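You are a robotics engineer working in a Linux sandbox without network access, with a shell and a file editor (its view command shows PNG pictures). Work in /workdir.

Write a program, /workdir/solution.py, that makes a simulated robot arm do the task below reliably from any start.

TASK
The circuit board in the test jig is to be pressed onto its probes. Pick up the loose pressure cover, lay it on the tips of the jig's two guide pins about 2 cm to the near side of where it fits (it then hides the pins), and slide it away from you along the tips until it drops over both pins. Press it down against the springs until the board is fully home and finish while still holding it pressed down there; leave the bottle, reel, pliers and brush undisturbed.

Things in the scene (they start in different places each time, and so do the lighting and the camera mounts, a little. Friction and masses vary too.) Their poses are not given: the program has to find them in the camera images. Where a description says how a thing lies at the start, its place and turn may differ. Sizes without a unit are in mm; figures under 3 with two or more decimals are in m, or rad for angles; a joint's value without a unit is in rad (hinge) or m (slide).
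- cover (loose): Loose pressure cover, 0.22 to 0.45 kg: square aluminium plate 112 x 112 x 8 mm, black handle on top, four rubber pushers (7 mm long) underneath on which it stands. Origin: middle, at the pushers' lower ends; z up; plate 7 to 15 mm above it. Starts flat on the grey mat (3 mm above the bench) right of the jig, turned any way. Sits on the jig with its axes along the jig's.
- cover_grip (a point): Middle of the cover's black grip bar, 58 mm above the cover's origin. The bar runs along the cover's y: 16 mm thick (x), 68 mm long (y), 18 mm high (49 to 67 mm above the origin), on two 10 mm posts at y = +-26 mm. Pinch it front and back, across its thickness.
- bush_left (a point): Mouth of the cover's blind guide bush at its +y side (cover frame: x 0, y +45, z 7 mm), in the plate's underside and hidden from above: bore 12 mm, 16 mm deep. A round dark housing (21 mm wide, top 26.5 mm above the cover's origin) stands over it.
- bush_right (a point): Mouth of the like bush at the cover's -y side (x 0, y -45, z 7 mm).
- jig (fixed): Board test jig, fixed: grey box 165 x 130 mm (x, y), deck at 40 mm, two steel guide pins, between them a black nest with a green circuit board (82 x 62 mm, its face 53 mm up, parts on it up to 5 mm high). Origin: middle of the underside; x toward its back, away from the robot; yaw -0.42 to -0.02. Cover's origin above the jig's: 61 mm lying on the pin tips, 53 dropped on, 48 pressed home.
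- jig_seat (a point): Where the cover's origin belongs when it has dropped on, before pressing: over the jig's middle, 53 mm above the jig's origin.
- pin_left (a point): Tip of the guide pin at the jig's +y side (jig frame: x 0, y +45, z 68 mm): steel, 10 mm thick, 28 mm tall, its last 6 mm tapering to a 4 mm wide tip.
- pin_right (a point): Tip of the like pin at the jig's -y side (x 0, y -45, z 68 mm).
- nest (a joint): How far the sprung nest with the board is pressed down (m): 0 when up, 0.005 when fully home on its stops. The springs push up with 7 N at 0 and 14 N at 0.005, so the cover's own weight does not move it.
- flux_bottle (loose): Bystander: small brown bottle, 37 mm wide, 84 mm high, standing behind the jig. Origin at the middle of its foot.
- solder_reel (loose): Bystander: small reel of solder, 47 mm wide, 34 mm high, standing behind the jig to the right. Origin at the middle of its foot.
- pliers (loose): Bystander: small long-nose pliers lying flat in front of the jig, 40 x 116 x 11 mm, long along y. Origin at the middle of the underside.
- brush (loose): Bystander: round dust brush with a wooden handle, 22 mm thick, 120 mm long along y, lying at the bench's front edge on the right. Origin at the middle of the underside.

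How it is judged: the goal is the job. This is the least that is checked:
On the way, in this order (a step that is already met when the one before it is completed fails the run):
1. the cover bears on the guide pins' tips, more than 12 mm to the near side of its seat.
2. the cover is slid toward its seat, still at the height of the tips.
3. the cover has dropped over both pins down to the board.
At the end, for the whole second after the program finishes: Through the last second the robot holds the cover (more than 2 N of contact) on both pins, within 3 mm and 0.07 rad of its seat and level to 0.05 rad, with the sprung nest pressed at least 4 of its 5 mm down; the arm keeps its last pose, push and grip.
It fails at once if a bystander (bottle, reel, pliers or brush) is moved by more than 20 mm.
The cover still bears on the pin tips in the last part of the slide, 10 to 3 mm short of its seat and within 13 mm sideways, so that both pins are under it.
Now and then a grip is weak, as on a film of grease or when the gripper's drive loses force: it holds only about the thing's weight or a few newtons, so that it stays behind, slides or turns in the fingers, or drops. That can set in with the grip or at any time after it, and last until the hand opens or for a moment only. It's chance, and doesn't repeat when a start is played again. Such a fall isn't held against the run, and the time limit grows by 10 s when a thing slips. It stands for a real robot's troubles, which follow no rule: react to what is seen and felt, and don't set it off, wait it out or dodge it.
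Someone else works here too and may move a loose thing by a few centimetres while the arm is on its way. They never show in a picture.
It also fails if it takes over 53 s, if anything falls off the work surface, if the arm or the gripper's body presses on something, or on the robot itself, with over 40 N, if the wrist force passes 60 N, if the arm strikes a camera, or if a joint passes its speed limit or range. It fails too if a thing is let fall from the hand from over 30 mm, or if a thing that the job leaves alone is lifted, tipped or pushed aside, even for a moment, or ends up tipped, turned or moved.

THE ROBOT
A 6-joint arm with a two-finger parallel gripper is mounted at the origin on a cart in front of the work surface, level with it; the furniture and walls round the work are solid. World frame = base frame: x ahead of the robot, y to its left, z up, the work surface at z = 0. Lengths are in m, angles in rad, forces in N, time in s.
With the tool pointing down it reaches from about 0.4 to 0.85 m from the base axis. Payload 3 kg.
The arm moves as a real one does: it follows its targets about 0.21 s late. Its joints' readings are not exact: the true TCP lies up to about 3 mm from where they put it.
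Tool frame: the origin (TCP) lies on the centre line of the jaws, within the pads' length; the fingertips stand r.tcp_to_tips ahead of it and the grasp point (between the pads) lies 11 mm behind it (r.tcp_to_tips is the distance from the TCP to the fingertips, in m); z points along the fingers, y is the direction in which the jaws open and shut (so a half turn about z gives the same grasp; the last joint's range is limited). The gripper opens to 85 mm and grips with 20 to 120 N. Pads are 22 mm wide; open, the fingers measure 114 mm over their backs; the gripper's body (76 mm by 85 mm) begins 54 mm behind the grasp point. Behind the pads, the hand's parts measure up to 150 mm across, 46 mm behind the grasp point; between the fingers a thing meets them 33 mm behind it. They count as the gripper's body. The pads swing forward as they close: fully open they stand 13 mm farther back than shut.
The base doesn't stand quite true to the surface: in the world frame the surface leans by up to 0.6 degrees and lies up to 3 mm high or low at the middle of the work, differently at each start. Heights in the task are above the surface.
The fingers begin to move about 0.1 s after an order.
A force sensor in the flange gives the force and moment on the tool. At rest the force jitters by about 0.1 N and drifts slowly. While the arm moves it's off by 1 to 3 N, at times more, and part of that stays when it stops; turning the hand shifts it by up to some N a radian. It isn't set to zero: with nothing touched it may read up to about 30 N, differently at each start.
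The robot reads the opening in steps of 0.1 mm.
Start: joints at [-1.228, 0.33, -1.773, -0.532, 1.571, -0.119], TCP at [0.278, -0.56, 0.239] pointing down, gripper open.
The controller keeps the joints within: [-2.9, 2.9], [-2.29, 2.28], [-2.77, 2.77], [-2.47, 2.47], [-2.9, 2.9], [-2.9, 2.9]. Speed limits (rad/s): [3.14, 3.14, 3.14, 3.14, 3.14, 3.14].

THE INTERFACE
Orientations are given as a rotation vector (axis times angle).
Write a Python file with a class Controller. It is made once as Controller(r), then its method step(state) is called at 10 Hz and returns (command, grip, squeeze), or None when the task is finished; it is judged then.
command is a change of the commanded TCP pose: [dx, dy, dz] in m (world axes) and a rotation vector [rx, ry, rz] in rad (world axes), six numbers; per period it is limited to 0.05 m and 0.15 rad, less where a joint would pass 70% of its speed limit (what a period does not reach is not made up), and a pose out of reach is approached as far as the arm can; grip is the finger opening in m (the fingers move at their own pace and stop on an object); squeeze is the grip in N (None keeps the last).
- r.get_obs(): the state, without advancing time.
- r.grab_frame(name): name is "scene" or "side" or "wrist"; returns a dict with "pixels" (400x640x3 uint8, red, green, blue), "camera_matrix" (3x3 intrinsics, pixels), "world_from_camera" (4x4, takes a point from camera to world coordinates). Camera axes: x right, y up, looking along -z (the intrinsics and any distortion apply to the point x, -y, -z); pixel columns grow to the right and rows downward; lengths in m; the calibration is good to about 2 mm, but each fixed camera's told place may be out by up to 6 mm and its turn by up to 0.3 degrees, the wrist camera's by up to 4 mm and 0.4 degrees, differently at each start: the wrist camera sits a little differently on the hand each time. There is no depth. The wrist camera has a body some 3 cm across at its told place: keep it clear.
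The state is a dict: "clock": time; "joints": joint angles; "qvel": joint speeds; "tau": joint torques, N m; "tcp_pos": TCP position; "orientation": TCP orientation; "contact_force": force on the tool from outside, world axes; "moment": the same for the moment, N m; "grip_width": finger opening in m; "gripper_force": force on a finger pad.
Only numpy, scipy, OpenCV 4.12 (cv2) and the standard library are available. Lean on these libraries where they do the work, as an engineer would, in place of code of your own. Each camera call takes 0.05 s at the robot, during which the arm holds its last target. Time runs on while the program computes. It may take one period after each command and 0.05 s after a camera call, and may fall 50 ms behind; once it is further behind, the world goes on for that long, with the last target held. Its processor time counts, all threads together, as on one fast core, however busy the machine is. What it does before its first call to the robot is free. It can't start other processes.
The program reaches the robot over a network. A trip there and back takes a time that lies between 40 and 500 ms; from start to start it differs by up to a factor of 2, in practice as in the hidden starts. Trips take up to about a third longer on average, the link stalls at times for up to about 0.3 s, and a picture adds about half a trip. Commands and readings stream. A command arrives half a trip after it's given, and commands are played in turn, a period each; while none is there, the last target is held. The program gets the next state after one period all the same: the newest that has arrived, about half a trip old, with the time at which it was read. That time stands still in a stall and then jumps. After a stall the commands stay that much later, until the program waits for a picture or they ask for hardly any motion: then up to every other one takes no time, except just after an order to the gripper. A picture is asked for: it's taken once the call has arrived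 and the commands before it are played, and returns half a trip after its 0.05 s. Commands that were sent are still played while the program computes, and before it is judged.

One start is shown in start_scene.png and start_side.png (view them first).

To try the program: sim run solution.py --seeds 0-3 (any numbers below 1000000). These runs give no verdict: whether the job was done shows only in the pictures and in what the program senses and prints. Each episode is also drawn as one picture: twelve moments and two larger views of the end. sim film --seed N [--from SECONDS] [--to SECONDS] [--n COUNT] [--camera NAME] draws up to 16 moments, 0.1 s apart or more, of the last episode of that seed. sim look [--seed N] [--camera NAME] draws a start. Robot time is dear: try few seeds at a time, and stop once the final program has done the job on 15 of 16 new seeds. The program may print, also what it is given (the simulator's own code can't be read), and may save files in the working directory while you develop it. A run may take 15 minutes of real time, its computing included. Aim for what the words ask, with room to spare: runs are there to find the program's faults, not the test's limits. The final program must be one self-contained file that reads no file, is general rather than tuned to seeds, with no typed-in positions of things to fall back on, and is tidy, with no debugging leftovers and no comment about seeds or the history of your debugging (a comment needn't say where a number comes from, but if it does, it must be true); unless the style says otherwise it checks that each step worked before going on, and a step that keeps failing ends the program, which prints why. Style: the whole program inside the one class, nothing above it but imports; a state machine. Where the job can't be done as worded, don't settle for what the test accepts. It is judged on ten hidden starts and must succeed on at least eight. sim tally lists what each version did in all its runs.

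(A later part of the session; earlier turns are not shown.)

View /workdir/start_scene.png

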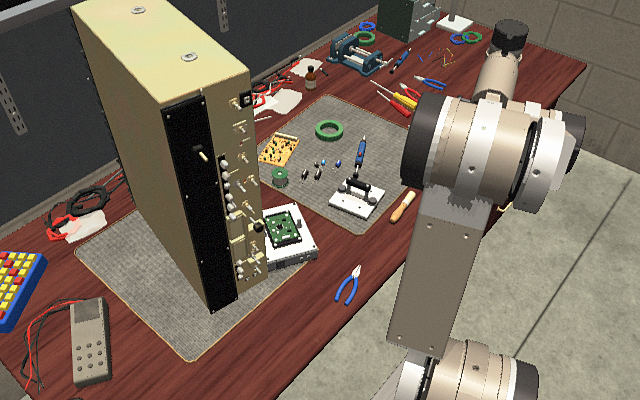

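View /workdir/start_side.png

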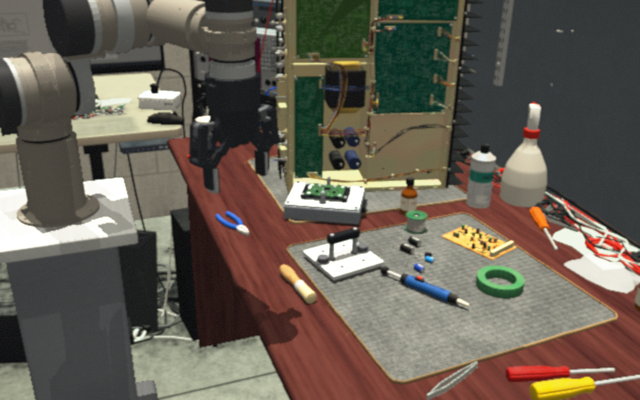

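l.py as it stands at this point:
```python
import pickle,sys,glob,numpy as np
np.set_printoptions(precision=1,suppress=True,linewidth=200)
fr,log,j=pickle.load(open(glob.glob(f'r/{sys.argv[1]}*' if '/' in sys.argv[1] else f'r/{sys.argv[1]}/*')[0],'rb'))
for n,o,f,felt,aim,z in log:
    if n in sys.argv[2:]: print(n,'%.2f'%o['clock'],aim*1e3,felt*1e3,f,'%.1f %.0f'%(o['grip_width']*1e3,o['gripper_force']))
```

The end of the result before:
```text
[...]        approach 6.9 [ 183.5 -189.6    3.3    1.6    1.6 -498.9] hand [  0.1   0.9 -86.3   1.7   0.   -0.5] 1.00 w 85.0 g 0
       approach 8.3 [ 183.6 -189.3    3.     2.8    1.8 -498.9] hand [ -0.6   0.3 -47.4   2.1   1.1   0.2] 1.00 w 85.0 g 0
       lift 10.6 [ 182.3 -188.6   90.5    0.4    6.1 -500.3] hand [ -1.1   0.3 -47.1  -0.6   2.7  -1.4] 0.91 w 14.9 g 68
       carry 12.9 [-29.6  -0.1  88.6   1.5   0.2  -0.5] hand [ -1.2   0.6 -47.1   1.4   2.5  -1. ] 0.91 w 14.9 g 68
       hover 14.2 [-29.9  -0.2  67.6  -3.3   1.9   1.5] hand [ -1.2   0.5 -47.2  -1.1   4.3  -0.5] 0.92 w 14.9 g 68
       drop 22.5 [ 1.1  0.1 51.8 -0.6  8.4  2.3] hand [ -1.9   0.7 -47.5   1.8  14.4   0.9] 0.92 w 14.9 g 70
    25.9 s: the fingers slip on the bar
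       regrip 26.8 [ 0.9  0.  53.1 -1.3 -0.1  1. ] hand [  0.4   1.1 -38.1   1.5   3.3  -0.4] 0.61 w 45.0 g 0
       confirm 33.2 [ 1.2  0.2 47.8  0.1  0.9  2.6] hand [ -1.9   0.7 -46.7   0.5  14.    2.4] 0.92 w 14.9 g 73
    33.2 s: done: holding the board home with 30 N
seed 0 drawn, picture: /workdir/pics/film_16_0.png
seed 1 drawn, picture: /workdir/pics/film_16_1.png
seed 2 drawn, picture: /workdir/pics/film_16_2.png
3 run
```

```bash
cd /workdir; python3 l.py 2 lay slide drop press confirm regrip
```

View /workdir/pics/film_16_2.png

```text
lay 14.45 [-29.4  -0.1  66.5] [-29.9  -0.3  67.5] [ 0.   0.1 -0.1] 14.9 68
lay 14.56 [-28.7  -0.1  66.1] [-29.9  -0.3  67.5] [ 0.2 -0.  -0.2] 14.9 68
lay 14.66 [-28.1  -0.1  65.7] [-29.9  -0.3  67.4] [-0.   0.4  0.1] 14.9 68
lay 14.76 [-27.4  -0.1  65.3] [-30.1  -0.4  66.8] [-0.  -0.1 -0.1] 14.9 68
lay 14.86 [-26.7  -0.1  64.9] [-30.3  -0.4  66. ] [-0.3 -0.1 -0. ] 14.9 68
lay 14.96 [-26.1  -0.1  64.5] [-30.6  -0.5  65.1] [-0.3 -0.4  0. ] 14.9 68
lay 15.06 [-25.5  -0.1  64.2] [-30.9  -0.5  64.1] [-0.3 -0.2  0.2] 14.9 68
lay 15.15 [-25.   -0.1  63.9] [-29.5  -0.3  64.3] [-0.4 -0.1  0.3] 14.9 68
lay 15.26 [-24.4  -0.1  63.5] [-27.9   0.   64.5] [-0.6 -0.2 -0.1] 14.9 68
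lay 15.36 [-23.8  -0.1  63.2] [-26.8   0.2  64.5] [-0.5  0.1  0.2] 14.9 68
lay 15.46 [-23.3  -0.1  62.8] [-26.    0.4  64.4] [-0.4 -0.1  0.1] 14.9 68
lay 15.56 [-22.7  -0.1  62.5] [-25.3   0.5  64.2] [-0.6 -0.3  0.2] 14.9 68
lay 15.66 [-22.3  -0.1  62.2] [-24.7   0.6  63.9] [-0.4 -0.1  0. ] 14.9 68
lay 15.76 [-21.8  -0.1  62. ] [-24.1   0.7  63.6] [-0.5  0.   0.2] 14.9 68
lay 15.86 [-21.4  -0.1  61.7] [-23.5   0.8  63.3] [-0.6 -0.1  0.1] 14.9 68
lay 15.96 [-21.1  -0.1  61.5] [-23.    0.9  63. ] [-0.4  0.2  0.3] 14.9 68
lay 16.06 [-20.8  -0.1  61.4] [-22.4   0.6  62.7] [-0.5 -0.   0.3] 14.9 68
lay 16.16 [-20.6  -0.1  61.2] [-21.8   0.1  62.5] [-0.6 -0.2 -0. ] 14.9 68
lay 16.25 [-20.4  -0.1  61.1] [-21.4  -0.1  62.3] [-0.2 -0.1  0. ] 14.9 68
lay 16.36 [-20.2  -0.1  61. ] [-21.   -0.3  62.1] [-0.2 -0.  -0. ] 14.9 68
lay 16.46 [-20.   -0.1  60.8] [-20.7  -0.3  61.9] [-0.4 -0.1 -0.3] 14.9 68
lay 16.56 [-19.8  -0.1  60.7] [-20.4  -0.3  61.8] [-0.1 -0.   0. ] 14.9 68
lay 16.66 [-19.6  -0.1  60.6] [-20.2  -0.3  61.6] [-0.1  0.2 -0.1] 14.9 68
lay 16.75 [-19.4  -0.1  60.5] [-20.   -0.3  61.6] [-0.3 -0.2  0.5] 14.9 68
lay 16.79 [-19.2  -0.1  60.4] [-19.8  -0.3  61.5] [-0.3 -0.3  0.6] 14.9 68
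slide 16.95 [-18.6  -0.1  60.3] [-19.4  -0.3  61.5] [-0.7 -0.3  2.7] 14.9 68
slide 17.05 [-18.   -0.1  60.3] [-19.1  -0.3  61.4] [-1.2 -0.3  4.2] 14.9 69
slide 17.16 [-17.4  -0.1  60.3] [-18.9  -0.3  61.4] [-1.8 -0.4  6.1] 14.9 69
slide 17.19 [-16.8  -0.1  60.3] [-18.8  -0.3  61.4] [-1.8 -0.4  6.6] 14.9 69
slide 17.36 [-16.2  -0.1  60.3] [-18.   -0.2  61.3] [-2.3 -0.1  7.3] 14.9 69
slide 17.45 [-15.6  -0.1  60.3] [-17.5  -0.2  61.3] [-1.7 -0.1  5.9] 14.9 69
slide 17.56 [-15.   -0.1  60.2] [-16.7  -0.2  61.4] [-1.2 -0.1  4.4] 14.9 69
slide 17.66 [-14.4  -0.1  60.2] [-16.   -0.2  61.4] [-0.7 -0.4  1.7] 14.9 69
slide 17.75 [-13.8  -0.1  60.1] [-15.4  -0.2  61.5] [-0.5 -0.3 -0.6] 14.9 68
slide 17.86 [-13.2  -0.1  60. ] [-14.7  -0.2  61.5] [-0.6 -0.2  0.1] 14.9 68
slide 17.96 [-12.6  -0.1  60. ] [-14.3  -0.2  61.4] [-1.3 -0.4  3.6] 14.9 69
slide 18.05 [-12.   -0.1  60. ] [-13.7  -0.2  61.4] [-1.5 -0.2  6.3] 14.9 69
slide 18.16 [-11.4  -0.1  60. ] [-13.1  -0.2  61.3] [-2.  -0.   8.9] 14.9 69
slide 18.25 [-10.8  -0.1  60.1] [-12.5  -0.2  61.3] [-2.4  0.1  9.7] 14.9 69
slide 18.36 [-10.2  -0.1  60.1] [-11.9  -0.2  61.3] [-2.5 -0.1  9.9] 14.9 70
slide 18.45 [-9.6 -0.1 60.1] [-11.3  -0.2  61.3] [-2.6  0.1  9.7] 14.9 70
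slide 18.56 [-9.  -0.1 60.1] [-10.6  -0.2  61.3] [-2.7 -0.   9.3] 14.9 70
slide 18.66 [-8.4 -0.1 60.2] [-10.1  -0.2  61.3] [-2.5 -0.1  9.4] 14.9 70
slide 18.75 [-7.8 -0.1 60.2] [-9.5 -0.2 61.3] [-2.4 -0.1  9.1] 14.9 70
slide 18.86 [-7.2 -0.1 60.2] [-8.9 -0.2 61.3] [-2.5  0.2  9.1] 14.9 70
slide 18.96 [-6.6 -0.1 60.2] [-8.3 -0.2 61.3] [-2.6  0.3  8.9] 14.9 70
slide 18.97 [-6.  -0.1 60.2] [-8.3 -0.2 61.3] [-2.6  0.3  8.6] 14.9 70
slide 19.16 [-5.4 -0.1 60.2] [-7.2 -0.2 61.3] [-2.6  0.   8.2] 14.9 70
slide 19.26 [-4.8 -0.1 60.3] [-6.8 -0.2 61.3] [-2.3 -0.2  8. ] 14.9 69
slide 19.36 [-4.2 -0.1 60.3] [-6.4 -0.2 61.3] [-2.2  0.   7.4] 14.9 69
slide 19.46 [-3.6 -0.1 60.3] [-6.  -0.2 61.2] [-1.9  0.1  7.4] 14.9 69
slide 19.56 [-3.  -0.1 60.3] [-5.6 -0.2 61.1] [-2.2  0.2  7.3] 14.9 69
slide 19.66 [-2.4 -0.1 60.3] [-5.1 -0.3 61. ] [-1.9  0.2  6.8] 14.9 69
slide 19.76 [-1.8 -0.1 60.2] [-4.8 -0.3 60.8] [ 0.8 -0.   2.7] 14.9 69
drop 19.86 [-1.2 -0.1 59.7] [-4.4 -0.4 60.5] [ 0.4 -0.3  0.3] 14.9 68
drop 19.96 [-0.6 -0.1 59.2] [-3.9 -0.4 60.4] [-0.4  0.2 -0.4] 14.9 68
drop 20.06 [-0.  -0.1 58.7] [-3.2 -0.4 60.5] [-0.4 -0.1 -0.2] 14.9 68
drop 20.16 [ 0.  -0.1 58.2] [-2.5 -0.4 60.6] [-0.4 -0.2 -0.2] 14.9 68
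drop 20.25 [-0.  -0.1 57.7] [-1.9 -0.3 60.6] [-0.3 -0.  -0.2] 14.9 68
drop 20.34 [-0.  -0.1 57.2] [-1.4 -0.4 60.2] [-0.1 -0.5 -0.3] 14.9 68
drop 20.46 [ 0.  -0.1 56.7] [-0.9 -0.4 59.5] [-0.4 -0.1 -0. ] 14.9 68
drop 20.55 [-0.  -0.1 56.2] [-0.9 -0.5 58.8] [-0.1 -0.3 -0.3] 14.9 68
drop 20.66 [-0.  -0.1 55.7] [-1.1 -0.5 57.9] [-0.2  0.  -0. ] 14.9 68
drop 20.76 [-0.  -0.1 55.2] [-1.5 -0.6 57. ] [-0.6 -0.2 -0.5] 14.9 68
drop 20.86 [-0.  -0.1 54.7] [-0.6 -0.5 57.2] [-0.1 -0.6 -0.2] 14.9 68
drop 20.96 [-0.  -0.1 54.2] [-0.2 -0.4 57.1] [ 0.1 -0.3  0. ] 14.9 68
drop 21.06 [-0.  -0.1 53.7] [ 0.2 -0.3 56.9] [-0.4  0.2 -0. ] 14.9 68
drop 21.16 [ 0.  -0.1 53.2] [ 0.5 -0.3 56.6] [-0.4 -0.  -0.3] 14.9 68
drop 21.26 [-0.  -0.1 52.7] [ 0.7 -0.2 56.2] [-0.5 -0.1 -0. ] 14.9 68
drop 21.35 [-0.  -0.1 52.2] [ 0.9 -0.2 55.9] [-0.4 -0.  -0. ] 14.9 68
drop 21.46 [-0.  -0.1 51.7] [ 1.1 -0.2 55.5] [-0.5 -0.1  0. ] 14.9 68
drop 21.55 [-0.  -0.1 51.2] [ 1.2 -0.1 55.1] [-1.1  0.1  0.1] 14.9 68
drop 21.66 [-0.  -0.1 50.7] [ 1.4 -0.1 54.7] [-1.9 -0.1  0.6] 14.9 68
drop 21.76 [ 0.  -0.1 50.2] [ 1.5 -0.1 54.3] [-2.8  0.   0.7] 14.9 68
drop 21.85 [ 0.  -0.1 50.2] [ 1.6 -0.1 53.9] [-3.5 -0.4  0.9] 14.9 68
drop 21.95 [ 0.  -0.1 50.2] [ 1.9 -0.1 53.7] [-8.8 -2.   7.7] 14.9 69
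drop 22.06 [ 0.  -0.1 50.2] [ 1.8 -0.2 53.1] [-6.7 -1.1  8.2] 14.9 70
drop 22.15 [ 0.  -0.1 50.2] [ 1.8 -0.2 52.7] [-7.6 -1.2  9.5] 14.9 70
press 22.46 [-0.8  0.2 49.6] [ 1.1  0.1 51.7] [-8.5 -1.4 10.5] 14.9 70
press 22.56 [-0.9  0.2 49.4] [ 1.1  0.1 51.7] [-8.6 -1.3 10.3] 14.9 70
press 22.66 [-1.   0.2 49.1] [ 1.1  0.1 51.7] [-8.4 -1.1 10.3] 14.9 70
press 22.76 [-1.1  0.2 48.9] [ 1.1  0.1 51.6] [-8.3 -1.4 10.5] 14.9 70
press 22.85 [-1.2  0.2 48.7] [ 1.   0.1 51.4] [-8.  -1.1 10.3] 14.9 70
press 22.96 [-1.3  0.2 48.5] [ 1.   0.1 51.3] [-8.  -1.  10.3] 14.9 70
press 23.06 [-1.4  0.2 48.2] [ 0.9  0.1 51.1] [-7.6 -1.  10.7] 14.9 70
press 23.15 [-1.5  0.2 48. ] [ 0.9  0.1 50.9] [-7.2 -0.8 11. ] 14.9 70
press 23.26 [-1.6  0.2 47.8] [ 0.9  0.  50.8] [-6.7 -0.5 10.9] 14.9 70
press 23.36 [-1.6  0.2 47.6] [ 0.9  0.  50.6] [-6.2 -0.  11.1] 14.9 70
press 23.46 [-1.7  0.2 47.4] [ 0.9  0.1 50.4] [-5.7 -0.2 11.3] 14.9 70
press 23.56 [-1.7  0.2 47.1] [ 0.9  0.  50.3] [-5.  -0.2 11.4] 14.9 70
press 23.64 [-1.8  0.2 46.9] [ 0.9  0.  50.1] [-5.  -0.  11.4] 14.9 70
press 23.75 [-1.8  0.2 46.7] [ 0.9  0.  49.9] [-4.5  0.2 12. ] 14.9 70
press 23.86 [-1.8  0.2 46.5] [ 0.8  0.  49.7] [-4.1 -0.1 11.5] 14.9 70
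press 23.95 [-1.8  0.2 46.3] [ 0.8  0.  49.6] [-3.8 -0.2 11.5] 14.9 71
press 24.05 [-1.9  0.2 46.1] [ 0.8  0.  49.4] [-3.4 -0.2 11.4] 14.9 71
press 24.15 [-1.9  0.2 45.9] [ 0.8  0.  49.2] [-3.2 -0.1 11.3] 14.9 72
press 24.24 [-1.9  0.2 45.7] [ 0.8  0.  49. ] [-3.1  0.1 11.4] 14.9 72
press 24.36 [-1.9  0.2 45.5] [ 0.8  0.  48.8] [-3.1  0.  11.5] 14.9 73
press 24.46 [-1.9  0.2 45.3] [ 0.8  0.  48.6] [-2.9 -0.  11.7] 14.9 73
press 24.56 [-1.9  0.2 45. ] [ 0.8  0.  48.4] [-2.8 -0.1 11.6] 14.9 74
press 24.66 [-1.9  0.2 44.8] [ 0.8  0.  48.2] [-2.8 -0.2 11.7] 14.9 74
press 24.76 [-1.9  0.2 44.6] [ 0.8  0.  48. ] [-3.2 -0.3 11.9] 14.9 74
press 24.86 [-1.9  0.2 44.4] [ 0.8  0.  47.8] [-3.  -0.4 11.8] 14.9 75
press 24.96 [-1.9  0.2 44.2] [ 0.8  0.  47.6] [-3.  -0.2 11.9] 14.9 75
press 25.06 [-1.9  0.2 44. ] [ 0.8  0.  47.4] [-3.  -0.4 11.6] 14.9 76
press 25.06 [-1.9  0.2 44. ] [ 0.8  0.  47.4] [-3.  -0.4 11.6] 14.9 76
press 25.25 [-1.9  0.2 43.8] [ 0.8  0.  47. ] [-3.3 -0.4 11.7] 14.9 77
press 25.35 [-1.9  0.2 43.6] [ 0.8  0.  46.8] [-3.3 -0.4 11.5] 14.9 77
press 25.45 [-1.9  0.2 43.4] [ 0.9  0.  46.7] [-3.3 -0.3 11.5] 14.9 77
press 25.55 [-1.9  0.2 43.2] [ 0.8  0.  46.5] [-3.5 -0.5 12. ] 14.9 78
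press 25.65 [-1.9  0.2 43. ] [ 0.8  0.  46.3] [-3.5 -0.3 12. ] 14.9 78
press 25.76 [-1.9  0.2 42.8] [ 0.8  0.  46.1] [-3.  -0.3 11.9] 14.9 79
regrip 25.86 [-1.9  0.2 42.8] [ 0.9  0.  45.9] [-3.1 -0.3 12. ] 14.9 79
regrip 25.96 [-1.9  0.2 42.8] [ 0.9  0.  45.7] [-3.1 -0.2 12.2] 14.9 79
regrip 26.06 [-1.9  0.2 42.8] [ 0.7 -0.  45.4] [-0.4 -0.2  2.8] 18.5 0
regrip 26.16 [-1.9  0.2 42.8] [-0.1 -0.2 44.6] [-0.1 -0.5  2.8] 33.2 0
regrip 26.26 [-1.9  0.2 42.8] [-0.6 -0.3 44.1] [ 0.  -0.5  2.9] 44.8 0
regrip 26.36 [-1.9  0.2 42.8] [-1.  -0.3 43.9] [-0.  -0.3  2.8] 45.0 0
regrip 26.37 [-1.9  0.2 42.8] [-1.  -0.3 43.9] [-0.1 -0.5  2.5] 45.0 0
regrip 26.55 [-1.9  0.2 42.8] [-1.2 -0.4 43.7] [ 0.  -0.6  2.6] 45.0 0
regrip 26.84 [-0.9 -0.5 45.2] [-0.6 -1.1 45.1] [ 0.2 -0.8  2.7] 45.0 0
regrip 27.01 [-0.4 -0.3 47.3] [-0.6 -1.1 45.1] [-0.  -0.6  2.8] 45.0 0
regrip 27.10 [ 0.2 -0.2 50. ] [-0.6 -1.1 45.1] [ 0.  -0.5  2.9] 45.0 0
regrip 27.21 [ 0.7 -0.  52.2] [-0.6 -1.1 45.1] [ 0.1 -0.7  2.9] 45.0 0
regrip 27.31 [ 0.9  0.  53.1] [-2.5 -1.5 43.6] [-0.6 -0.3  2.1] 45.0 0
regrip 27.39 [ 0.9  0.  53.1] [-3.8 -1.7 44.1] [-0.4 -0.4  2.4] 45.0 0
regrip 27.51 [ 0.9  0.  53.1] [-2.6 -1.5 47.6] [-0.4 -0.2  2.9] 45.0 0
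regrip 27.61 [ 0.9  0.  53.1] [-0.9 -1.2 50.5] [-0.2 -0.8  2.5] 45.0 0
regrip 27.71 [ 0.9  0.  53.1] [-0. -1. 52.] [-0.2  0.1  2.9] 45.0 0
regrip 27.80 [ 0.9  0.  53.1] [ 0.5 -0.9 52.8] [ 0.  -0.1  2.6] 45.0 0
regrip 27.90 [ 0.9  0.  53.1] [ 0.8 -0.8 53.2] [-0.1 -0.1  0. ] 45.0 0
regrip 28.01 [ 0.9  0.  53.1] [ 1.  -0.8 53.4] [-0.1  0.2 -0. ] 45.0 0
regrip 28.11 [ 0.9  0.  53.1] [ 1.1 -0.8 53.5] [-0.2  0.1 -0. ] 41.4 0
regrip 28.20 [ 0.9  0.  53.1] [ 1.1 -0.8 53.5] [-0.1  0.1 -0.1] 28.0 0
regrip 28.31 [ 0.9  0.  53.1] [ 1.2 -0.8 53.6] [-2.8 -0.   2.8] 14.9 69
regrip 28.36 [ 0.9  0.  53.1] [ 1.2 -0.8 53.7] [-3.2  0.2  2.6] 14.9 69
press 28.50 [ 0.9  0.  52.7] [ 1.2 -0.8 53.7] [-3.2  0.2  2.9] 14.9 69
press 28.61 [ 0.9  0.  52.3] [ 1.2 -0.8 53.7] [-3.2  0.3  2.8] 14.9 69
press 28.70 [ 0.9  0.  51.9] [ 1.2 -0.8 53.7] [-3.2 -0.1  2.8] 14.9 69
press 28.80 [ 0.9  0.  51.5] [ 1.2 -0.8 53.7] [-3.1  0.1  2.7] 14.9 69
press 28.90 [ 0.9  0.  51.1] [ 1.2 -0.7 53.7] [-3.3 -0.6  3. ] 14.9 69
press 29.00 [ 0.9  0.  50.8] [ 1.2 -0.7 53.7] [-2.9 -1.5  3.1] 14.9 69
press 29.09 [ 0.9  0.  50.4] [ 1.2 -0.7 53.7] [-3.2 -1.4  2.9] 14.9 69
press 29.21 [ 0.8  0.  50. ] [ 1.4 -0.6 53.7] [-6.6 -2.4  4.7] 14.9 69
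press 29.31 [ 0.7  0.  49.7] [ 1.5 -0.6 53.1] [-8.4 -2.3  5.7] 14.9 70
press 29.40 [ 0.6  0.  49.4] [ 1.5 -0.6 52.7] [-9.9 -2.6  6.7] 14.9 70
press 29.50 [ 0.4  0.  49.1] [ 1.6 -0.6 52.4] [-11.5  -3.    7.7] 14.9 70
press 29.61 [ 0.2  0.  48.8] [ 1.7 -0.6 52.2] [-13.7  -3.7   8.6] 14.9 70
press 29.71 [-0.1  0.  48.6] [ 1.8 -0.6 52. ] [-15.8  -4.1   9.6] 14.9 70
press 29.79 [-0.4 -0.  48.4] [ 1.9 -0.5 51.8] [-17.5  -4.5  10.2] 14.9 70
press 29.91 [-0.7 -0.1 48.1] [ 2.1 -0.5 51.7] [-20.1  -5.1  11.1] 14.9 71
press 30.01 [-1.1 -0.1 47.9] [ 2.2 -0.5 51.7] [-22.6  -5.6  12.2] 14.9 71
press 30.10 [-1.5 -0.2 47.8] [ 2.4 -0.5 51.7] [-24.5  -6.4  12.2] 14.9 71
press 30.20 [-2.  -0.3 47.5] [ 2.5 -0.4 51.7] [-26.6  -7.2  11.8] 14.9 71
press 30.31 [-2.4 -0.3 47.4] [ 2.3 -0.5 51.6] [-22.9  -5.6  12.3] 14.9 71
press 30.41 [-2.8 -0.4 47.1] [ 2.2 -0.5 51.6] [-20.7  -4.8  11.6] 14.9 71
press 30.51 [-3.1 -0.4 46.9] [ 2.  -0.5 51.6] [-18.   -4.2  10.3] 14.9 71
press 30.61 [-3.3 -0.4 46.7] [ 1.9 -0.5 51.6] [-15.4  -3.4   9.3] 14.9 70
press 30.63 [-3.5 -0.4 46.4] [ 1.8 -0.5 51.6] [-15.   -3.5   9.1] 14.9 70
press 30.63 [-3.5 -0.4 46.4] [ 1.8 -0.5 51.6] [-15.   -3.5   9.1] 14.9 70
press 30.91 [-3.6 -0.4 46.1] [ 1.7 -0.6 51.5] [-8.4 -1.9  7.6] 14.9 70
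press 31.00 [-3.7 -0.4 45.8] [ 1.7 -0.6 51.5] [-7.5 -1.5  7.7] 14.9 70
press 31.11 [-3.8 -0.4 45.5] [ 1.6 -0.6 51.4] [-6.2 -1.4  7.5] 14.9 70
press 31.20 [-3.9 -0.4 45.2] [ 1.6 -0.6 51.3] [-5.4 -1.2  7.3] 14.9 70
press 31.31 [-3.9 -0.4 45. ] [ 1.6 -0.6 51.1] [-4.6 -1.4  7.7] 14.9 70
press 31.40 [-3.9 -0.4 44.7] [ 1.6 -0.5 51. ] [-4.1 -1.9  7.5] 14.9 70
press 31.50 [-3.9 -0.4 44.4] [ 1.6 -0.5 50.7] [-3.9 -2.1  8. ] 14.9 70
press 31.61 [-3.9 -0.4 44.1] [ 1.6 -0.5 50.5] [-3.8 -1.9  8.2] 14.9 70
press 31.70 [-4.  -0.4 43.8] [ 1.6 -0.5 50.2] [-4.  -1.8  8.9] 14.9 70
press 31.80 [-4.  -0.4 43.6] [ 1.6 -0.5 50. ] [-3.8 -1.8  9.1] 14.9 70
press 31.91 [-4.  -0.4 43.3] [ 1.6 -0.5 49.7] [-4.4 -1.7  9.5] 14.9 70
press 32.01 [-4.  -0.4 43.1] [ 1.6 -0.5 49.4] [-4.5 -1.7  9.9] 14.9 70
press 32.11 [-4.1 -0.4 42.9] [ 1.6 -0.5 49.2] [-4.4 -2.  10.1] 14.9 70
press 32.21 [-4.1 -0.4 42.6] [ 1.6 -0.5 49. ] [-4.7 -1.9 10.4] 14.9 70
press 32.30 [-4.1 -0.4 42.4] [ 1.6 -0.5 48.8] [-4.7 -1.7 10.8] 14.9 71
press 32.41 [-4.2 -0.4 42.3] [ 1.7 -0.5 48.6] [-7.7 -2.7 15.3] 14.9 71
press 32.48 [-4.4 -0.4 42.2] [ 1.8 -0.5 48.6] [-10.   -3.   18.8] 14.9 72
confirm 32.60 [-4.4 -0.4 42.2] [ 1.9 -0.5 48.6] [-14.2  -4.1  24.6] 14.9 73
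confirm 32.71 [-4.4 -0.4 42.2] [ 2.  -0.4 48.5] [-16.5  -4.5  28.1] 14.9 73
confirm 32.81 [-4.4 -0.4 42.2] [ 2.  -0.4 48.5] [-16.8  -4.5  29. ] 14.9 73
confirm 32.91 [-4.4 -0.4 42.2] [ 2.  -0.4 48.5] [-16.7  -4.7  29.5] 14.9 73
confirm 33.20 [-5.1  0.3 41.5] [ 1.2  0.2 47.8] [-16.5  -4.3  29.8] 14.9 73
```

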